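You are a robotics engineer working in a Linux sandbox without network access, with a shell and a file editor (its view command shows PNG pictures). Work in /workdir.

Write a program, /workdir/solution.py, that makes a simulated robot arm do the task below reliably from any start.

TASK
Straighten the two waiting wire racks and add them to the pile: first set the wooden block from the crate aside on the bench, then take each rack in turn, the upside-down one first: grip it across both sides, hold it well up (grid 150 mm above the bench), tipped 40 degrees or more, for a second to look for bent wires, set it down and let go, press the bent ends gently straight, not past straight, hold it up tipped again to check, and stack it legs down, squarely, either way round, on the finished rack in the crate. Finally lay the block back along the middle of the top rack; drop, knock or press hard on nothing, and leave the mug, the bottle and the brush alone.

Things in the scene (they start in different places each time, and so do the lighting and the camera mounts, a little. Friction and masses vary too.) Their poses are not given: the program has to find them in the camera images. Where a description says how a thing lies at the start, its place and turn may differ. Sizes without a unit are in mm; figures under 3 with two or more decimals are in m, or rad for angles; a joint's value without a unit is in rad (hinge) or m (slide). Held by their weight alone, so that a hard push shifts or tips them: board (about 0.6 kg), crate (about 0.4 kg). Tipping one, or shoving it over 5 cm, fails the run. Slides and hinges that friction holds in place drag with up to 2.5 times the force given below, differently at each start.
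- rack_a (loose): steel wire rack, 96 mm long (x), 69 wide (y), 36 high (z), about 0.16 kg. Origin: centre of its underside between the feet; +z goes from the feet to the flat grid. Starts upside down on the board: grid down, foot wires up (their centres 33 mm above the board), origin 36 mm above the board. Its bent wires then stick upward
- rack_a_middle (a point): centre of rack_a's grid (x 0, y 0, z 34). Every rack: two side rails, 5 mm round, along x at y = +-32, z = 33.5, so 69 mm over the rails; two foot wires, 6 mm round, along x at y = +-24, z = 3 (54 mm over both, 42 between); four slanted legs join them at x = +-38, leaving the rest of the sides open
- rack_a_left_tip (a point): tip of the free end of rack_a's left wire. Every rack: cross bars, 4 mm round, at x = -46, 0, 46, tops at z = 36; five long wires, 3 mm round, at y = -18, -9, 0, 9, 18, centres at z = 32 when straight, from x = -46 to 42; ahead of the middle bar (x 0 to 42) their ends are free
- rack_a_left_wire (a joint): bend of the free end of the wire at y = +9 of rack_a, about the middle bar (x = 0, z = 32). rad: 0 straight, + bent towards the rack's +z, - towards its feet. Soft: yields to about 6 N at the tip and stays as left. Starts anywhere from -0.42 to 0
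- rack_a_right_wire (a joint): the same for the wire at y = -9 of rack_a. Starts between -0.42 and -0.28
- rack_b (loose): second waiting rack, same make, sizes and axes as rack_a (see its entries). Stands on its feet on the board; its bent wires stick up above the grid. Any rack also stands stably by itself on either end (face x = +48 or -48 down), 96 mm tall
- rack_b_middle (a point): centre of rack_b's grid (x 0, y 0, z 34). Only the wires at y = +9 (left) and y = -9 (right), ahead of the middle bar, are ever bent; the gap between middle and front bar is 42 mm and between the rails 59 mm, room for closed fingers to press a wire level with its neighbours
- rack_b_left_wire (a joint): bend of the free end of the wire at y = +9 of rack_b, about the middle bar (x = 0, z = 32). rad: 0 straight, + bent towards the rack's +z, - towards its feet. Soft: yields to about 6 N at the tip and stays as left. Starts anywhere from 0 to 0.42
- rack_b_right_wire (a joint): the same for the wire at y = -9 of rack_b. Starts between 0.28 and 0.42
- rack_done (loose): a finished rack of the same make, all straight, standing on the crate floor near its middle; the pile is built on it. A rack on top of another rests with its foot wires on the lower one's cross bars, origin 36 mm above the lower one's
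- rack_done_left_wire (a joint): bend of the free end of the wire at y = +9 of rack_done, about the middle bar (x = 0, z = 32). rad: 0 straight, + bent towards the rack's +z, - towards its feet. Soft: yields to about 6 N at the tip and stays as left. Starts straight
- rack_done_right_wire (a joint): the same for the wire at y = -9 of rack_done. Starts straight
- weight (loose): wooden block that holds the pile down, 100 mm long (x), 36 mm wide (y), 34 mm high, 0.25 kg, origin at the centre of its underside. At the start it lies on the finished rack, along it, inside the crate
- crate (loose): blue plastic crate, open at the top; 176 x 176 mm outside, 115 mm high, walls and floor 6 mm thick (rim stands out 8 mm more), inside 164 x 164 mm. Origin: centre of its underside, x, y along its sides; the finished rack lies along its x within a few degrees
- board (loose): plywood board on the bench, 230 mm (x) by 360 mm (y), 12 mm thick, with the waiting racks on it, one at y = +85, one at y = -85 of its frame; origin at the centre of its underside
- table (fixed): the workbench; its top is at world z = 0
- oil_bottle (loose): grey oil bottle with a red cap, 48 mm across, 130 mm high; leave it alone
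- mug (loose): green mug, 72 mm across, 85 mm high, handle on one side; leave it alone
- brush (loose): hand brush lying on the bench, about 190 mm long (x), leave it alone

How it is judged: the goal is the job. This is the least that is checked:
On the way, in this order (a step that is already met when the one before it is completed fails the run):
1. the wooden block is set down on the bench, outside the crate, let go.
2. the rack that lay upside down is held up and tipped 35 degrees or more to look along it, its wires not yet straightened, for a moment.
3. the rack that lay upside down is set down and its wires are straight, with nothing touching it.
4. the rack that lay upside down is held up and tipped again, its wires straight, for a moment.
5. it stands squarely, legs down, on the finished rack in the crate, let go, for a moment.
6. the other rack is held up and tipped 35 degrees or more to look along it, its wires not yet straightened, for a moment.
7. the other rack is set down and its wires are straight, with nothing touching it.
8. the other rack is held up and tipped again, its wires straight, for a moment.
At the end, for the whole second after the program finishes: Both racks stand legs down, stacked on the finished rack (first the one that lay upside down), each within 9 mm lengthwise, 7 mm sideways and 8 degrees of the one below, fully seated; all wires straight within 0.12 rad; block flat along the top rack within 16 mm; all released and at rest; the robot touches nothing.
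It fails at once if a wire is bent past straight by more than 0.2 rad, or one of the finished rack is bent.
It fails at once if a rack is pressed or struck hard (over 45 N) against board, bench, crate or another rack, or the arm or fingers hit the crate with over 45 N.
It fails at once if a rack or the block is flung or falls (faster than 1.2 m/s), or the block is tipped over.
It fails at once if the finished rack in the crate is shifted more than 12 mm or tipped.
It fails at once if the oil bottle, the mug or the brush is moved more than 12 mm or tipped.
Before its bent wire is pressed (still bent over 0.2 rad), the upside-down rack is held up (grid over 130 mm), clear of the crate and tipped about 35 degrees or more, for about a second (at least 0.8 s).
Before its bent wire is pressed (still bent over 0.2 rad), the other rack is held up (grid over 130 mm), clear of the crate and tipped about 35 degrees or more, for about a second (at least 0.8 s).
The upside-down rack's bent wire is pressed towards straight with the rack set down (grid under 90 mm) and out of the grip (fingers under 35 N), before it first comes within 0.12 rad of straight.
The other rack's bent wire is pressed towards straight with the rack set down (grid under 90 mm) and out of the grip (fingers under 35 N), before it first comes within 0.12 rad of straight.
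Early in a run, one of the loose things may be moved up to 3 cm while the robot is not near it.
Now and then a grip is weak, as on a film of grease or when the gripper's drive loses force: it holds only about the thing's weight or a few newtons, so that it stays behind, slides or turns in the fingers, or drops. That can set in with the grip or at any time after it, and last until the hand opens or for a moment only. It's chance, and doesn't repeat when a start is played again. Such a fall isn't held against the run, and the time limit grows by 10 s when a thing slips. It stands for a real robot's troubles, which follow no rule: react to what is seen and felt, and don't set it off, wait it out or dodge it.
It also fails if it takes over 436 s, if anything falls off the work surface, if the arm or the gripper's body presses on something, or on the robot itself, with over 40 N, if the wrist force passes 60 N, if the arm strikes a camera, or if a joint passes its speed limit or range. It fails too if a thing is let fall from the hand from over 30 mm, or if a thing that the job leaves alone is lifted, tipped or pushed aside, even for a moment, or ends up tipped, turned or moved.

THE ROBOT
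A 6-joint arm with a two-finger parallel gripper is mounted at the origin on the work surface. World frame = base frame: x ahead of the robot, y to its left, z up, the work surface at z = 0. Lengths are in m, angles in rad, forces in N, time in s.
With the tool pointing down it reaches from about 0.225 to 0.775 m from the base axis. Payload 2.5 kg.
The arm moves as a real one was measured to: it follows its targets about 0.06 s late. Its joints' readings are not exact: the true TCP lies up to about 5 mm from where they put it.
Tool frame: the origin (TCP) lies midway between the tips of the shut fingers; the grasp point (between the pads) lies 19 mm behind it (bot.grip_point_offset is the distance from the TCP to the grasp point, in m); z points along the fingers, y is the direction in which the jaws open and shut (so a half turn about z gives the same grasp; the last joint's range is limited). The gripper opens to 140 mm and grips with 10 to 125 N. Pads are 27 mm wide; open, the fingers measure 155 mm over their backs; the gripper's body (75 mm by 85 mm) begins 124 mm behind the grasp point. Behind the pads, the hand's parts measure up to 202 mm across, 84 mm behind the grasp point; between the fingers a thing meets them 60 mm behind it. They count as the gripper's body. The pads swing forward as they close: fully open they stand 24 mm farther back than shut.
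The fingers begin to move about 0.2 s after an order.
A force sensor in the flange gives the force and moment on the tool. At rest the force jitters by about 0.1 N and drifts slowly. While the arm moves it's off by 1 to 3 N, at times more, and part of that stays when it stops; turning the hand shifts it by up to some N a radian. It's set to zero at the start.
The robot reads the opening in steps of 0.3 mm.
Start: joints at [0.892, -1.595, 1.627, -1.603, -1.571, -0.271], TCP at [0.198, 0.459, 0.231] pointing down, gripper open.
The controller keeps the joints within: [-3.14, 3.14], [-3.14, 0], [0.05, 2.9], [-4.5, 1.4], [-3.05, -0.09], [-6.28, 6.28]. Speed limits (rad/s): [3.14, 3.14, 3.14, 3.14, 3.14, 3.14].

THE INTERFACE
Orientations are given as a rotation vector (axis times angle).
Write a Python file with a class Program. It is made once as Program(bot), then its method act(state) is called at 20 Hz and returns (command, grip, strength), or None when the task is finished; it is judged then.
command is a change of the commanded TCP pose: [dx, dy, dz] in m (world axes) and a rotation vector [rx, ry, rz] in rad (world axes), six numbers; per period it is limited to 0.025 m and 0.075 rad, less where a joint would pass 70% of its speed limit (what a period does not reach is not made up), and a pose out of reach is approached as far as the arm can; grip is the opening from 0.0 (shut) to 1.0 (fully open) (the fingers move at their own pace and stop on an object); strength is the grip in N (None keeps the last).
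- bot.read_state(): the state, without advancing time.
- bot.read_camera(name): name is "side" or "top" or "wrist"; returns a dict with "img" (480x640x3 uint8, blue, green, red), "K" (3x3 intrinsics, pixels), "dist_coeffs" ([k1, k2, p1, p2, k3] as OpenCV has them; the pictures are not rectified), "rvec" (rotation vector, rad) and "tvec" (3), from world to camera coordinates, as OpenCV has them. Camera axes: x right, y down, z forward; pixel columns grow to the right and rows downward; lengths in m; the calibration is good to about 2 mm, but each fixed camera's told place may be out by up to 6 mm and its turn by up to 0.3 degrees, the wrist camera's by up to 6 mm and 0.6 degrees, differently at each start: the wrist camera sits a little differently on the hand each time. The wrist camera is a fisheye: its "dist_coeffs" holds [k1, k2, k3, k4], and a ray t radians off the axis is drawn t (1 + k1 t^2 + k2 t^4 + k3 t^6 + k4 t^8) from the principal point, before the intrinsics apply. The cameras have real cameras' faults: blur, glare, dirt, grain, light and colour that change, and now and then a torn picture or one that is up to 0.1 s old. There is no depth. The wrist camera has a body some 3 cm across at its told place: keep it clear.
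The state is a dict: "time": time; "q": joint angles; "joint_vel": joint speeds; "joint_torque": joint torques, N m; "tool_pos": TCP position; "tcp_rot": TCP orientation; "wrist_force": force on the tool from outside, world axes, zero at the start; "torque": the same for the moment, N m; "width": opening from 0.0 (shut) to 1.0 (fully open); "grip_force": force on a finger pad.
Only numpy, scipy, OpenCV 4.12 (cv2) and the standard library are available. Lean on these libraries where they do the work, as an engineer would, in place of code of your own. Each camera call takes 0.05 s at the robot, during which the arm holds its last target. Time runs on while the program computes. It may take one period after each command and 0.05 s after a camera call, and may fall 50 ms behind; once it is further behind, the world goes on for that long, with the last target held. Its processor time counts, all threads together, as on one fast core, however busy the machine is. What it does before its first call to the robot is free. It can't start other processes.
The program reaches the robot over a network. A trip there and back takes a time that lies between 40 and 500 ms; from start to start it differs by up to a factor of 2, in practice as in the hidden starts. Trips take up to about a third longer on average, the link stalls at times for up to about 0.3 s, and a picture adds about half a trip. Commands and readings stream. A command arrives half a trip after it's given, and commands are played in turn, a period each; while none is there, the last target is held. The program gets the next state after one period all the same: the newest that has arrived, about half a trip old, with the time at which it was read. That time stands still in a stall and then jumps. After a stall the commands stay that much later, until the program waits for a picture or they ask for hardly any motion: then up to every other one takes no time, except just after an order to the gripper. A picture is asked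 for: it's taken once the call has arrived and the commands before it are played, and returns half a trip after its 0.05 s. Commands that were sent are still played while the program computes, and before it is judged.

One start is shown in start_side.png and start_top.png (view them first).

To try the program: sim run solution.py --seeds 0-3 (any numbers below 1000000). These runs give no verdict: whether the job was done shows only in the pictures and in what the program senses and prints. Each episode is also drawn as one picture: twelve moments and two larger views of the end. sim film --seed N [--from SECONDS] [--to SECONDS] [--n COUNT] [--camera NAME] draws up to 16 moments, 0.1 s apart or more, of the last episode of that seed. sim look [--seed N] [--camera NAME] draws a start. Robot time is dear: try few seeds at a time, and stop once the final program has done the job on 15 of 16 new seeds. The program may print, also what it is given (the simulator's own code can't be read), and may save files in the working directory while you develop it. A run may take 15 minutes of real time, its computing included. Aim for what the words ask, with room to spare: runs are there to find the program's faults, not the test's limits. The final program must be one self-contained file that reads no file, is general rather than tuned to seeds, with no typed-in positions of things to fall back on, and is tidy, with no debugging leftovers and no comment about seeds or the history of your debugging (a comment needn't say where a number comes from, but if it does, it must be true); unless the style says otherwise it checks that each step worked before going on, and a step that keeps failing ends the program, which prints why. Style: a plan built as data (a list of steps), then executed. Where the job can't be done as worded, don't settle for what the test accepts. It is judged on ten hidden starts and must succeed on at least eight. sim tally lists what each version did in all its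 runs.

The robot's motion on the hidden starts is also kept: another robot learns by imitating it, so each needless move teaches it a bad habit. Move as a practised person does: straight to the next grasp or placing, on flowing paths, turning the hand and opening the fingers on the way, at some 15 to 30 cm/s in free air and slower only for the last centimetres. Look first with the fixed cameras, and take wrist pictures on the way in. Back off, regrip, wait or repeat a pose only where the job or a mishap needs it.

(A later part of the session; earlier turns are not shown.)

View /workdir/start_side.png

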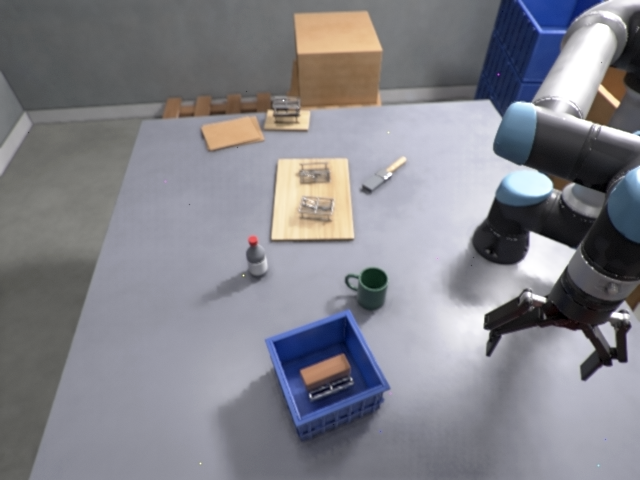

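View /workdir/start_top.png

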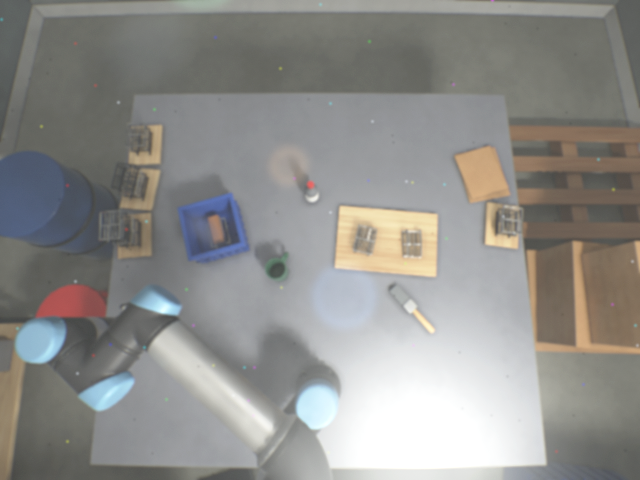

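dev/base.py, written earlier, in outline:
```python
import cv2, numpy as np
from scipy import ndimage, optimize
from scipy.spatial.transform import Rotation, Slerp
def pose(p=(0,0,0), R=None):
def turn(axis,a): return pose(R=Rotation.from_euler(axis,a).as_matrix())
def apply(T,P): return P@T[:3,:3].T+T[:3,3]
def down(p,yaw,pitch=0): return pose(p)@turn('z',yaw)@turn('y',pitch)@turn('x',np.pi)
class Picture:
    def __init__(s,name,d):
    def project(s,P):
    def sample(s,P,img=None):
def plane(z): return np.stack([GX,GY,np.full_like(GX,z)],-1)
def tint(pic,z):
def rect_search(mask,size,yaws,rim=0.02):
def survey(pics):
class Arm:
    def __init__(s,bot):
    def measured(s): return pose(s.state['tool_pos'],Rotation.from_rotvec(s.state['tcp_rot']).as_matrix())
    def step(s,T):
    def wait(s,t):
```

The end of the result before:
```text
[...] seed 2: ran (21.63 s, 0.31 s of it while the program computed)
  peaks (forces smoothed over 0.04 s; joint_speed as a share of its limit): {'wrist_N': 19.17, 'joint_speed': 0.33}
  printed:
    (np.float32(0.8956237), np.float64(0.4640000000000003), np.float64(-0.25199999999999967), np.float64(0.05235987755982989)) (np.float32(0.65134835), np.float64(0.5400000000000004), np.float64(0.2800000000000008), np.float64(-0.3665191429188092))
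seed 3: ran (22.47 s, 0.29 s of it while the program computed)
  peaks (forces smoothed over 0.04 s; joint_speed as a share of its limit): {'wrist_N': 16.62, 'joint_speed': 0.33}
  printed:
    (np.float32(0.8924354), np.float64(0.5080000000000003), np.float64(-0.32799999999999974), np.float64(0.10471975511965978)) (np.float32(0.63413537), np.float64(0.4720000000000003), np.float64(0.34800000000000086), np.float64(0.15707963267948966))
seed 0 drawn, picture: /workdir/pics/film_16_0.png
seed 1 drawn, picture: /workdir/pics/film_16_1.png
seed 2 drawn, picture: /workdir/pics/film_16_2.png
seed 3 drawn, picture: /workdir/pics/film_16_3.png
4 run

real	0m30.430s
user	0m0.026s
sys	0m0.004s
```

```bash
cd /workdir; cat > dev/t2.py <<'E'
import sys;sys.path.insert(0,'dev')
from base import *
import pickle,glob,time
np.set_printoptions(precision=2,suppress=True,linewidth=200)
rows=[]
for k,f in enumerate(sorted(glob.glob('data/e1_*.pkl'))):
    pics,log=pickle.load(open(f,'rb'))
    rows.append(np.hstack([cv2.resize(p[2]['img'][130:370,160:480],None,fx=1.5,fy=1.5,interpolation=cv2.INTER_CUBIC) for p in pics if p[0] in('crate','r1','r2','mid')]))
    print(f)
    for p in pics[3:]: print(p[0],(p[3]['tool_pos']-p[4][:3,3])*1e3, p[3]['width'],p[3]['wrist_force'])
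    for T,g,s in (log[-75:-10:2] if k<2 else log[-75:-30:3]): print('%.2f cmd %.2f z %.2f'%(s['time'],T[2,3]*1e3,s['tool_pos'][2]*1e3),s['wrist_force'],round(s['width'],4),round(s['grip_force'],1))
    if k==0:
        for T,g,s in log[:230:3]: print('%.2f'%s['time'],T[:3,3]*1e3,s['tool_pos']*1e3,s['wrist_force'],g,round(s['width'],3),round(s['grip_force'],1))
cv2.imwrite('m.png',np.vstack(rows))
E
python3 dev/t2.py
```

View /workdir/m.png

```text
data/e1_1799223968625.pkl
crate [ 0.   -0.01 -0.  ] 0.49907142857142855 [-1.36 -1.3   0.25]
r1 [-0.   -0.   -0.01] 0.7006571428571428 [-2.31 -1.72 -0.33]
r2 [ 0.01  0.   -0.01] 0.7006571428571428 [-1.63 -0.43  0.41]
mid [ 0.   -0.01  0.  ] 0.0 [ 0.41 -0.26  0.21]
low [-0.  0. -0.] 0.0 [0.92 0.36 0.02]
touch [ 0.12 -0.06  0.75] 0.0 [-6.08  5.82 17.01]
15.98 cmd 14.30 z 14.79 [0.16 1.22 0.64] 0.0 0.0
16.08 cmd 14.10 z 14.60 [-0.33  1.25  1.08] 0.0 0.0
16.18 cmd 13.90 z 14.41 [-0.17  1.17  0.93] 0.0 0.0
16.28 cmd 13.70 z 14.20 [0.55 0.83 0.39] 0.0 0.0
16.38 cmd 13.50 z 14.01 [0.52 0.65 0.04] 0.0 0.0
16.47 cmd 13.30 z 13.82 [0.39 0.52 0.39] 0.0 0.0
16.57 cmd 13.10 z 13.62 [0.53 0.84 0.74] 0.0 0.0
16.68 cmd 12.90 z 13.40 [0.14 0.62 0.02] 0.0 0.0
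16.78 cmd 12.70 z 13.23 [-0.43  0.74  2.35] 0.0 1.1
16.79 cmd 12.50 z 13.21 [-0.26  1.01  2.7 ] 0.0 1.3
16.98 cmd 12.30 z 13.14 [-2.69  3.04  8.4 ] 0.0 4.2
17.07 cmd 12.30 z 13.12 [-2.85  3.19 10.3 ] 0.0 5.0
17.18 cmd 12.30 z 13.05 [-5.74  5.27 16.75] 0.0 8.3
17.28 cmd 12.30 z 13.04 [-6.21  5.53 17.41] 0.0 8.6
17.38 cmd 12.30 z 13.04 [-6.09  5.74 16.97] 0.0 8.5
17.48 cmd 12.30 z 13.04 [-5.89  5.91 17.03] 0.0 8.5
17.58 cmd 12.30 z 13.04 [-6.1   5.53 17.3 ] 0.0 8.5
17.68 cmd 12.30 z 13.05 [-6.08  5.73 16.81] 0.0 8.5
17.77 cmd 12.30 z 13.05 [-5.91  5.48 17.18] 0.0 8.5
17.88 cmd 12.30 z 13.04 [-5.85  5.53 17.05] 0.0 8.5
17.98 cmd 12.30 z 13.05 [-5.95  5.42 17.34] 0.0 8.5
18.43 cmd 12.32 z 13.04 [-6.26  5.61 17.1 ] 0.0 8.5
18.53 cmd 12.41 z 13.04 [-5.97  5.59 17.  ] 0.0 8.5
18.63 cmd 12.62 z 13.05 [-5.65  5.71 16.64] 0.0 8.4
18.73 cmd 12.90 z 13.07 [-5.15  5.21 15.25] 0.0 7.5
18.83 cmd 13.20 z 13.11 [-3.61  3.78 11.03] 0.0 5.4
18.93 cmd 13.50 z 13.18 [-1.85  2.18  5.81] 0.0 2.8
18.97 cmd 13.80 z 13.20 [-1.23  2.25  3.82] 0.0 1.9
18.97 cmd 14.10 z 13.20 [-1.23  2.25  3.82] 0.0 1.9
19.23 cmd 14.40 z 13.51 [ 0.19  0.79 -0.18] 0.0 0.0
19.33 cmd 14.70 z 13.62 [ 0.2   0.79 -0.25] 0.0 0.0
19.43 cmd 15.52 z 13.90 [ 0.27  0.58 -0.6 ] 0.0 0.0
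19.53 cmd 18.82 z 14.23 [ 0.47  0.75 -0.61] 0.0 0.0
1.22 [198.5  458.9  231.15] [198.3  459.01 231.2 ] [-0.02  0.02 -0.01] 0.5 1.0 0.0
1.36 [206.16 454.89 229.33] [198.29 459.01 231.2 ] [-0.21 -0.39 -0.05] 0.5 1.0 0.0
1.52 [231.   441.87 223.43] [200.11 458.08 230.8 ] [ 0.35  0.28 -0.18] 0.5 1.0 0.0
1.65 [263.3  424.95 215.75] [212.05 451.86 227.98] [-1.56  0.4  -0.02] 0.5 0.826 0.0
1.82 [295.81 407.92 208.03] [243.85 435.25 220.41] [ 0.64  1.01 -2.2 ] 0.5 0.528 0.0
1.96 [328.31 390.9  200.3 ] [274.63 419.12 213.12] [-1.73 -0.81  0.67] 0.5 0.499 0.0
2.12 [360.82 373.87 192.58] [308.95 401.12 204.92] [-0.67  0.06 -1.05] 0.5 0.499 0.0
2.25 [393.32 356.84 184.85] [337.85 385.98 198.08] [-2.74 -1.81  0.42] 0.5 0.499 0.0
2.41 [425.83 339.81 177.13] [372.15 368.   189.92] [-2.19  0.55  0.05] 0.5 0.499 0.0
2.56 [458.33 322.78 169.41] [404.65 350.98 182.19] [-0.98 -1.22  1.39] 0.5 0.499 0.0
2.71 [490.84 305.75 161.68] [437.16 333.95 174.47] [-1.83  0.   -1.03] 0.5 0.499 0.0
2.87 [521.08 289.91 154.49] [471.47 315.97 166.33] [-2.81 -0.34  0.17] 0.5 0.499 0.0
3.02 [537.56 281.28 150.58] [503.7  299.06 158.65] [-1.36 -1.95  0.23] 0.5 0.499 0.0
3.17 [540. 280. 150.] [529.59 285.33 152.3 ] [-1.   -1.38 -0.11] 0.5 0.499 0.0
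3.32 [540. 280. 150.] [539.37 280.16 149.95] [-1.5  -1.98  0.55] 0.5 0.499 0.0
3.81 [540.   280.   154.08] [540.   279.99 150.  ] [-1.34 -1.27  0.28] 0.7 0.499 0.0
3.96 [539.67 278.7  175.  ] [539.93 279.97 150.63] [-1.61 -1.37  0.13] 0.7 0.499 0.0
4.10 [535.96 263.92 195.92] [539.69 279.86 159.43] [-1.56 -1.89 -1.6 ] 0.7 0.601 0.0
4.25 [527.82 231.51 200.  ] [538.89 275.51 183.59] [-0.7   0.17  0.33] 0.7 0.701 0.0
4.41 [518.69 195.13 200.  ] [533.22 252.14 198.94] [-3.09 -0.18  0.37] 0.7 0.701 0.0
4.55 [509.56 158.76 200.  ] [524.74 218.9  200.08] [-1.87 -0.36 -0.55] 0.7 0.701 0.0
4.70 [500.42 122.39 200.  ] [516.07 184.48 200.04] [-1.13 -2.12  1.07] 0.7 0.701 0.0
4.85 [491.29  86.02 200.  ] [506.95 148.08 200.04] [-1.28  0.01 -1.12] 0.7 0.701 0.0
5.00 [482.16  49.65 200.  ] [497.81 111.71 200.03] [-2.88 -1.24 -3.92] 0.7 0.701 0.0
5.15 [473.02  13.28 200.  ] [488.68  75.35 200.04] [-2.52 -2.29 -0.7 ] 0.7 0.701 0.0
5.30 [463.94 -23.04 199.87] [479.55  38.98 200.03] [-2.23 -0.5  -1.32] 0.7 0.701 0.0
5.45 [456.98 -57.24 194.27] [470.43   2.61 200.03] [-1.89 -1.93 -0.87] 0.7 0.701 0.0
5.60 [455.44 -85.99 174.6 ] [461.7  -33.44 199.23] [-1.73  0.29  1.19] 0.7 0.701 0.0
5.75 [ 456.66 -111.99  147.84] [456.4  -66.22 189.87] [-1.43 -2.03  0.68] 0.7 0.701 0.0
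5.91 [ 458.01 -137.74  120.81] [456.   -95.21 165.62] [-0.91 -3.06  1.02] 0.7 0.701 0.0
6.06 [ 459.12 -158.81   98.72] [ 457.23 -121.01  138.44] [-2.1  -1.6   1.67] 0.7 0.701 0.0
6.20 [ 459.53 -166.65   90.49] [ 458.38 -144.71  113.48] [-0.15 -0.94 -0.98] 0.7 0.701 0.0
6.35 [ 459.55 -167.12   90.  ] [ 459.05 -162.14   94.9 ] [-1.91 -0.67 -1.04] 0.7 0.701 0.0
6.84 [ 459.56 -167.35   90.  ] [ 459.56 -167.12   90.  ] [-2.28 -1.14 -0.21] 0.7 0.701 0.0
6.99 [ 460.03 -176.18   90.  ] [ 459.56 -167.12   90.  ] [-2.4  -1.34  0.07] 0.7 0.701 0.0
7.13 [ 461.53 -204.8    90.  ] [ 459.68 -169.18   90.01] [-0.99 -0.34  0.26] 0.7 0.701 0.0
7.29 [ 463.48 -242.01   90.  ] [ 460.63 -185.8    90.08] [-1.9  -1.17  0.68] 0.7 0.701 0.0
7.44 [ 465.44 -279.46   90.  ] [ 462.42 -219.55   90.09] [-1.66 -2.2   0.11] 0.7 0.701 0.0
7.58 [ 467.27 -314.48   90.  ] [ 464.24 -255.     90.04] [-0.38 -1.86  1.45] 0.7 0.701 0.0
7.73 [ 468.29 -333.9    90.  ] [ 466.16 -292.28   90.03] [-2.09 -1.08 -0.62] 0.7 0.701 0.0
7.88 [ 468.45 -336.88   90.  ] [ 467.69 -323.3    89.94] [-2.51 -3.85  0.18] 0.7 0.701 0.0
8.03 [ 468.45 -336.88   90.  ] [ 468.29 -335.98   89.9 ] [-1.28 -1.45  0.12] 0.7 0.701 0.0
8.51 [ 468.4  -335.91   89.66] [ 468.45 -336.88   90.  ] [-1.7  -0.82  0.  ] 0 0.701 0.0
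8.66 [ 468.12 -330.62   87.79] [ 468.48 -336.71   89.95] [-1.11 -0.89  0.18] 0 0.701 0.0
8.82 [ 467.67 -322.02   84.75] [ 468.31 -334.26   89.05] [-0.84 -2.66 -0.12] 0 0.585 0.0
8.97 [ 467.2  -313.11   81.6 ] [ 467.95 -327.33   86.6 ] [-1.53 -1.86 -0.7 ] 0 0.317 0.0
9.12 [ 466.74 -304.19   78.45] [ 467.48 -318.43   83.47] [-0.53 -2.01  0.78] 0 0.049 0.0
9.26 [ 466.27 -295.27   75.29] [ 467.04 -310.01   80.5 ] [-0.06 -1.1  -1.3 ] 0 0.0 0.0
9.42 [ 465.8  -286.36   72.14] [ 466.55 -300.59   77.18] [-1.   -1.08  0.37] 0 0.0 0.0
9.57 [ 465.33 -277.44   68.99] [ 466.09 -291.68   74.02] [ 0.86 -1.52 -0.28] 0 0.0 0.0
9.71 [ 464.87 -268.52   65.84] [ 465.65 -283.26   71.05] [ 1.71 -2.41  0.19] 0 0.0 0.0
9.86 [ 464.41 -259.78   62.75] [ 465.17 -274.33   67.89] [ 0.99 -0.61 -0.84] 0 0.0 0.0
10.01 [ 464.09 -253.64   60.58] [ 464.74 -265.92   64.92] [-1.02  0.66  1.62] 0 0.0 0.0
10.16 [ 464.   -252.03   60.01] [ 464.29 -257.59   61.98] [0.02 0.78 0.27] 0 0.0 0.0
10.32 [ 464. -252.   60.] [ 464.04 -252.7    60.27] [ 0.91  0.07 -1.05] 0 0.0 0.0
10.80 [ 464.   -252.     59.46] [ 464.01 -252.     60.  ] [ 0.13 -0.17  0.12] 0 0.0 0.0
10.95 [ 464.   -252.     53.37] [ 464.01 -252.     59.97] [ 0.25 -0.34 -0.01] 0 0.0 0.0
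11.09 [ 464.   -252.     40.02] [ 464.1  -252.07   58.2 ] [0.2  0.18 0.89] 0 0.0 0.0
11.24 [ 464.   -252.     27.03] [ 464.12 -252.1    49.23] [-0.33  0.    1.11] 0 0.0 0.0
11.38 [ 464.   -252.     21.45] [ 464.01 -252.02   35.86] [-0.19 -1.14 -0.6 ] 0 0.0 0.0
11.55 [ 464. -252.   21.] [ 463.89 -251.9    23.88] [-0.    0.3  -0.04] 0 0.0 0.0
11.70 [ 464. -252.   21.] [ 463.92 -251.93   20.98] [ 0.36  0.12 -0.23] 0 0.0 0.0
11.84 [ 464. -252.   21.] [ 464.   -252.     20.98] [0.8  0.2  0.02] 0 0.0 0.0
11.99 [ 464. -252.   21.] [ 464.   -252.     20.99] [0.59 0.01 0.36] 0 0.0 0.0
12.48 [ 464. -252.   21.] [ 464.01 -252.     21.  ] [0.87 0.03 0.21] 0 0.0 0.0
12.63 [ 464.   -252.     20.93] [ 464.01 -252.     21.  ] [ 0.91 -0.27  0.18] 0 0.0 0.0
12.78 [ 464.  -252.    20.7] [ 464.   -252.01   20.98] [0.76 0.02 0.26] 0 0.0 0.0
12.93 [ 464.  -252.    20.4] [ 464.01 -252.     20.86] [ 0.56 -0.1   0.43] 0 0.0 0.0
13.08 [ 464.  -252.    20.1] [ 464.   -252.     20.58] [ 0.94 -0.12 -0.16] 0 0.0 0.0
13.23 [ 464.  -252.    19.8] [ 464.01 -252.     20.28] [0.21 0.09 0.19] 0 0.0 0.0
13.38 [ 464.  -252.    19.5] [ 464.   -252.     19.99] [ 0.63 -0.07  0.19] 0 0.0 0.0
13.53 [ 464.  -252.    19.2] [ 464.01 -252.01   19.7 ] [ 0.17 -0.15  0.52] 0 0.0 0.0
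13.68 [ 464.  -252.    18.9] [ 464.01 -252.     19.4 ] [0.65 0.06 0.38] 0 0.0 0.0
13.83 [ 464.  -252.    18.6] [ 464.01 -252.     19.08] [0.71 0.07 0.21] 0 0.0 0.0
13.98 [ 464.  -252.    18.3] [ 464.   -252.     18.78] [ 0.78  0.21 -0.46] 0 0.0 0.0
14.12 [ 464. -252.   18.] [ 464.  -252.    18.5] [ 0.67  0.04 -0.69] 0 0.0 0.0
14.28 [ 464.  -252.    17.7] [ 464.   -252.01   18.2 ] [ 0.84  0.34 -0.49] 0 0.0 0.0
data/e1_1799223969550.pkl
crate [ 0.01 -0.01 -0.  ] 0.49907142857142855 [-0.71 -2.11 -1.21]
r1 [ 0.   -0.   -0.02] 0.7006571428571428 [ 0.17 -2.19 -0.71]
r2 [ 0.   -0.01 -0.  ] 0.7006571428571428 [-0.01 -0.47 -1.04]
mid [ 0.01 -0.    0.  ] 0.0 [-1.04 -0.65 -0.97]
low [ 0.01 -0.01 -0.  ] 0.0 [-1.33  0.43 -1.35]
touch [ 0.1  -0.06  0.84] 0.0 [-6.06  5.32 14.24]
16.79 cmd 14.50 z 15.13 [-1.46 -0.38 -0.65] 0.0 0.0
16.89 cmd 14.30 z 14.92 [-1.88 -0.23 -1.  ] 0.0 0.0
16.99 cmd 14.10 z 14.73 [-1.31 -0.13 -0.66] 0.0 0.0
17.08 cmd 13.90 z 14.55 [-1.02  0.23 -0.35] 0.0 0.0
17.19 cmd 13.70 z 14.33 [-0.72  0.34 -0.12] 0.0 0.0
17.28 cmd 13.50 z 14.14 [-0.71 -0.07 -0.77] 0.0 0.0
17.38 cmd 13.30 z 13.96 [-0.7   0.26 -0.18] 0.0 0.0
17.48 cmd 13.10 z 13.75 [-0.94  0.3  -0.27] 0.0 0.0
17.58 cmd 12.90 z 13.55 [-1.13  0.57  0.58] 0.0 0.6
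17.68 cmd 12.70 z 13.49 [-2.07  1.76  4.01] 0.0 2.0
17.79 cmd 12.50 z 13.44 [-3.2   3.12  6.72] 0.0 3.5
17.89 cmd 12.50 z 13.40 [-4.15  3.67  9.65] 0.0 4.9
17.99 cmd 12.50 z 13.36 [-5.23  5.   12.37] 0.0 6.4
18.09 cmd 12.50 z 13.33 [-6.    5.78 15.07] 0.0 7.6
18.18 cmd 12.50 z 13.35 [-6.02  5.23 14.37] 0.0 7.4
18.28 cmd 12.50 z 13.34 [-6.02  5.39 14.33] 0.0 7.4
18.39 cmd 12.50 z 13.34 [-5.88  5.11 14.52] 0.0 7.4
18.49 cmd 12.50 z 13.34 [-5.83  5.06 14.53] 0.0 7.4
18.57 cmd 12.50 z 13.35 [-5.96  5.51 14.55] 0.0 7.4
18.69 cmd 12.50 z 13.34 [-5.9   5.52 14.33] 0.0 7.4
18.78 cmd 12.50 z 13.35 [-5.66  5.3  14.3 ] 0.0 7.4
19.32 cmd 12.52 z 13.35 [-5.82  5.37 14.49] 0.0 7.4
19.43 cmd 12.61 z 13.34 [-6.03  5.39 14.72] 0.0 7.4
19.51 cmd 12.82 z 13.34 [-5.79  5.13 14.51] 0.0 7.4
19.62 cmd 13.10 z 13.35 [-5.63  5.17 13.82] 0.0 7.1
19.73 cmd 13.40 z 13.38 [-4.97  4.77 12.13] 0.0 6.1
19.82 cmd 13.70 z 13.42 [-3.54  3.47  8.53] 0.0 4.4
19.93 cmd 14.00 z 13.49 [-2.13  2.26  4.86] 0.0 2.3
20.01 cmd 14.30 z 13.54 [-0.91  1.4   1.57] 0.0 0.7
20.12 cmd 14.60 z 13.70 [-0.51  0.52 -0.42] 0.0 0.0
20.23 cmd 14.90 z 13.99 [-0.82  0.62 -0.07] 0.0 0.0
20.32 cmd 15.72 z 14.26 [-1.38  0.33 -0.61] 0.0 0.0
20.43 cmd 19.02 z 14.58 [-1.51  0.45 -0.74] 0.0 0.0
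data/e1_1799223969685.pkl
crate [-0.  0.  0.] 0.49907142857142855 [-4.11  0.13 -0.75]
r1 [ 0.    0.01 -0.  ] 0.7006571428571428 [-4.83 -0.13  0.42]
r2 [-0.  0. -0.] 0.7006571428571428 [-4.51  0.02 -0.27]
mid [-0.    0.01 -0.01] 0.0 [2.23 1.45 0.01]
low [-0.01  0.01 -0.02] 0.0 [1.77 2.28 0.18]
touch [ 0.24 -0.13  0.99] 0.0 [-4.61  6.29 16.66]
17.21 cmd 14.30 z 14.98 [0.58 2.83 0.6 ] 0.0 0.0
17.36 cmd 14.00 z 14.68 [1.32 2.2  0.46] 0.0 0.0
17.49 cmd 13.70 z 14.41 [1.53 2.23 0.49] 0.0 0.0
17.66 cmd 13.40 z 14.08 [0.91 2.35 0.1 ] 0.0 0.0
17.81 cmd 13.10 z 13.77 [1.23 2.79 0.73] 0.0 0.0
17.96 cmd 12.80 z 13.50 [0.68 3.4  1.74] 0.0 0.8
18.10 cmd 12.50 z 13.44 [-0.66  4.38  6.26] -0.0 2.9
18.25 cmd 12.30 z 13.37 [-2.41  5.2  10.87] -0.0 5.0
18.40 cmd 12.30 z 13.31 [-4.2  6.5 15. ] -0.0 7.2
18.56 cmd 12.30 z 13.28 [-4.81  6.1  16.55] 0.0 8.1
18.70 cmd 12.30 z 13.28 [-4.45  6.64 16.76] 0.0 8.1
18.85 cmd 12.30 z 13.29 [-4.26  6.56 16.86] 0.0 8.1
19.01 cmd 12.30 z 13.28 [-4.61  6.2  16.84] 0.0 8.1
19.15 cmd 12.30 z 13.29 [-4.53  6.25 16.57] 0.0 8.1
19.77 cmd 12.32 z 13.28 [-4.76  6.23 16.35] 0.0 8.1
data/e1_1799223970656.pkl
crate [ 0.  0. -0.] 0.49907142857142855 [ 4.87 -6.94 -0.53]
r1 [-0.01 -0.01  0.  ] 0.7006571428571428 [ 6.06 -5.32 -0.5 ]
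r2 [-0.    0.01  0.  ] 0.7006571428571428 [ 4.78 -5.48 -0.36]
mid [-0.  0.  0.] 0.0 [-2.97  0.23  0.13]
low [-0.    0.    0.01] 0.0 [-2.18 -0.2   0.21]
touch [ 0.22 -0.17  1.  ] 0.0 [-8.15  5.19 16.94]
17.43 cmd 14.20 z 14.92 [-2.83 -0.28 -0.38] 0.0 0.0
17.57 cmd 13.90 z 14.62 [-3.32 -0.63 -0.89] 0.0 0.0
17.72 cmd 13.60 z 14.33 [-3.72  0.26 -1.06] 0.0 0.0
17.88 cmd 13.30 z 14.02 [-3.34  0.1  -1.11] 0.0 0.0
18.02 cmd 13.00 z 13.74 [-3.34  0.08 -0.72] 0.0 0.0
18.18 cmd 12.70 z 13.43 [-2.8   0.67  0.89] 0.0 0.8
18.32 cmd 12.40 z 13.36 [-4.71  1.79  5.7 ] -0.0 3.1
18.48 cmd 12.20 z 13.29 [-6.23  3.32 10.4 ] -0.0 5.4
18.62 cmd 12.20 z 13.24 [-8.19  4.75 15.05] -0.0 7.6
18.75 cmd 12.20 z 13.20 [-9.57  6.24 18.85] -0.0 9.7
18.93 cmd 12.20 z 13.21 [-8.4   5.18 17.08] 0.0 8.7
19.07 cmd 12.20 z 13.20 [-8.08  4.8  17.04] 0.0 8.7
19.23 cmd 12.20 z 13.20 [-8.02  5.07 17.25] 0.0 8.7
19.38 cmd 12.20 z 13.21 [-8.41  5.26 16.92] 0.0 8.7
20.01 cmd 12.22 z 13.20 [-8.41  5.31 16.82] 0.0 8.7
```

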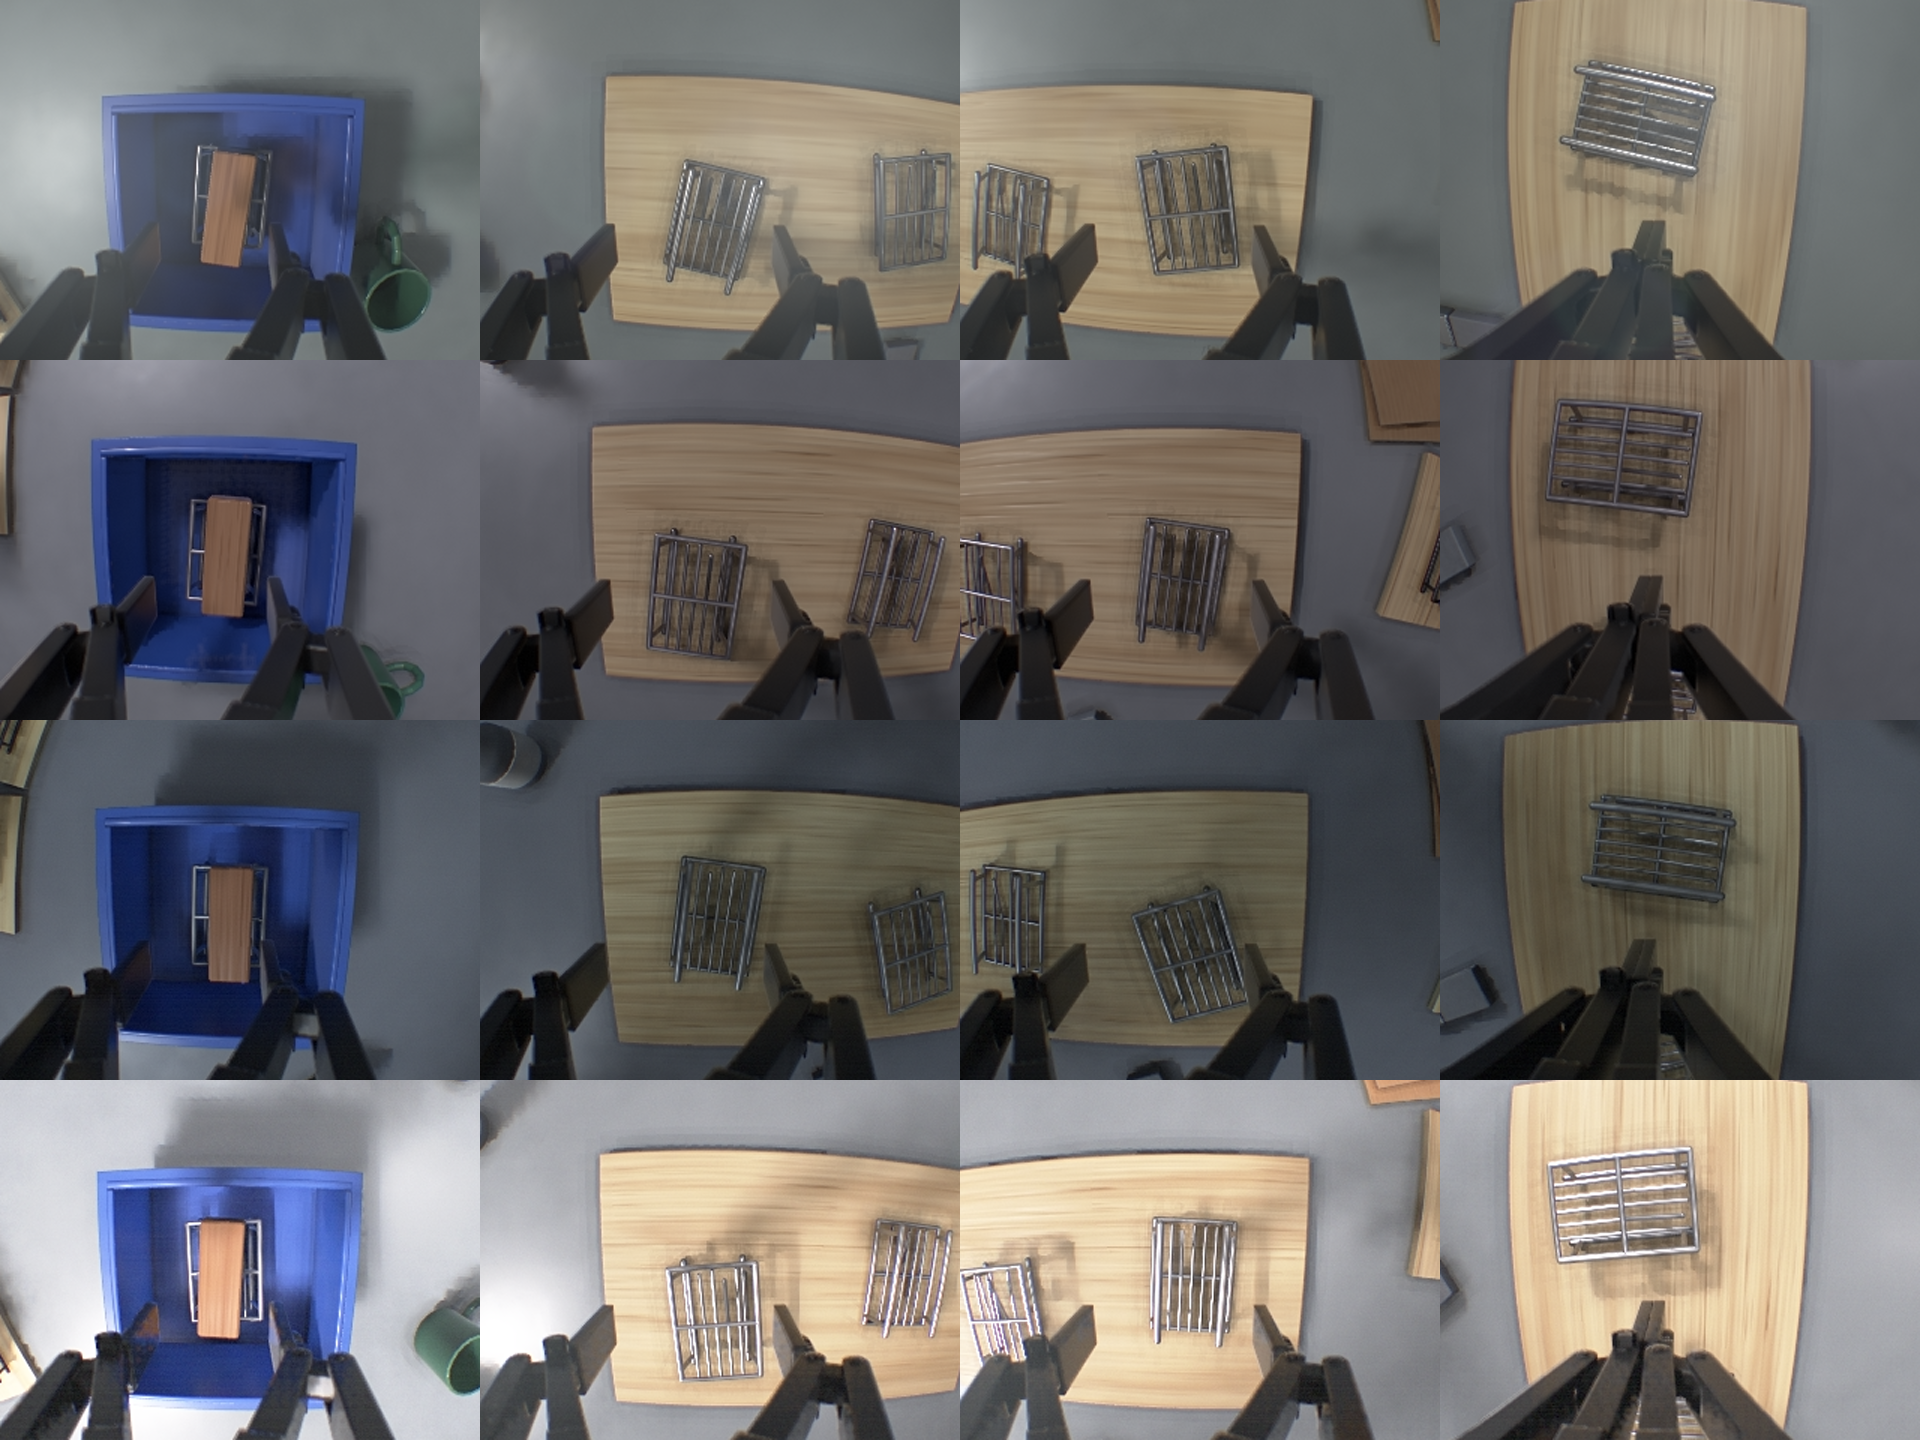

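```bash
cd /workdir; cat > dev/t3.py <<'E'
import pickle,glob,cv2,numpy as np
rows=[]
for k,f in enumerate(sorted(glob.glob('data/e1_*.pkl'))):
    pics,log=pickle.load(open(f,'rb'));P={p[0]:p[2]['img'] for p in pics}
    z=lambda n,y,x:cv2.resize(P[n][y:y+120,x:x+120],None,fx=4,fy=4,interpolation=cv2.INTER_CUBIC)
    rows.append(np.hstack([z('r1',225,250),z('r2',215,250),z('touch',150,230),z('start',260,340)]))
cv2.imwrite('m.png',np.vstack(rows))
E
python3 dev/t3.py
```

View /workdir/m.png

View /workdir/pics/film_16_0.png

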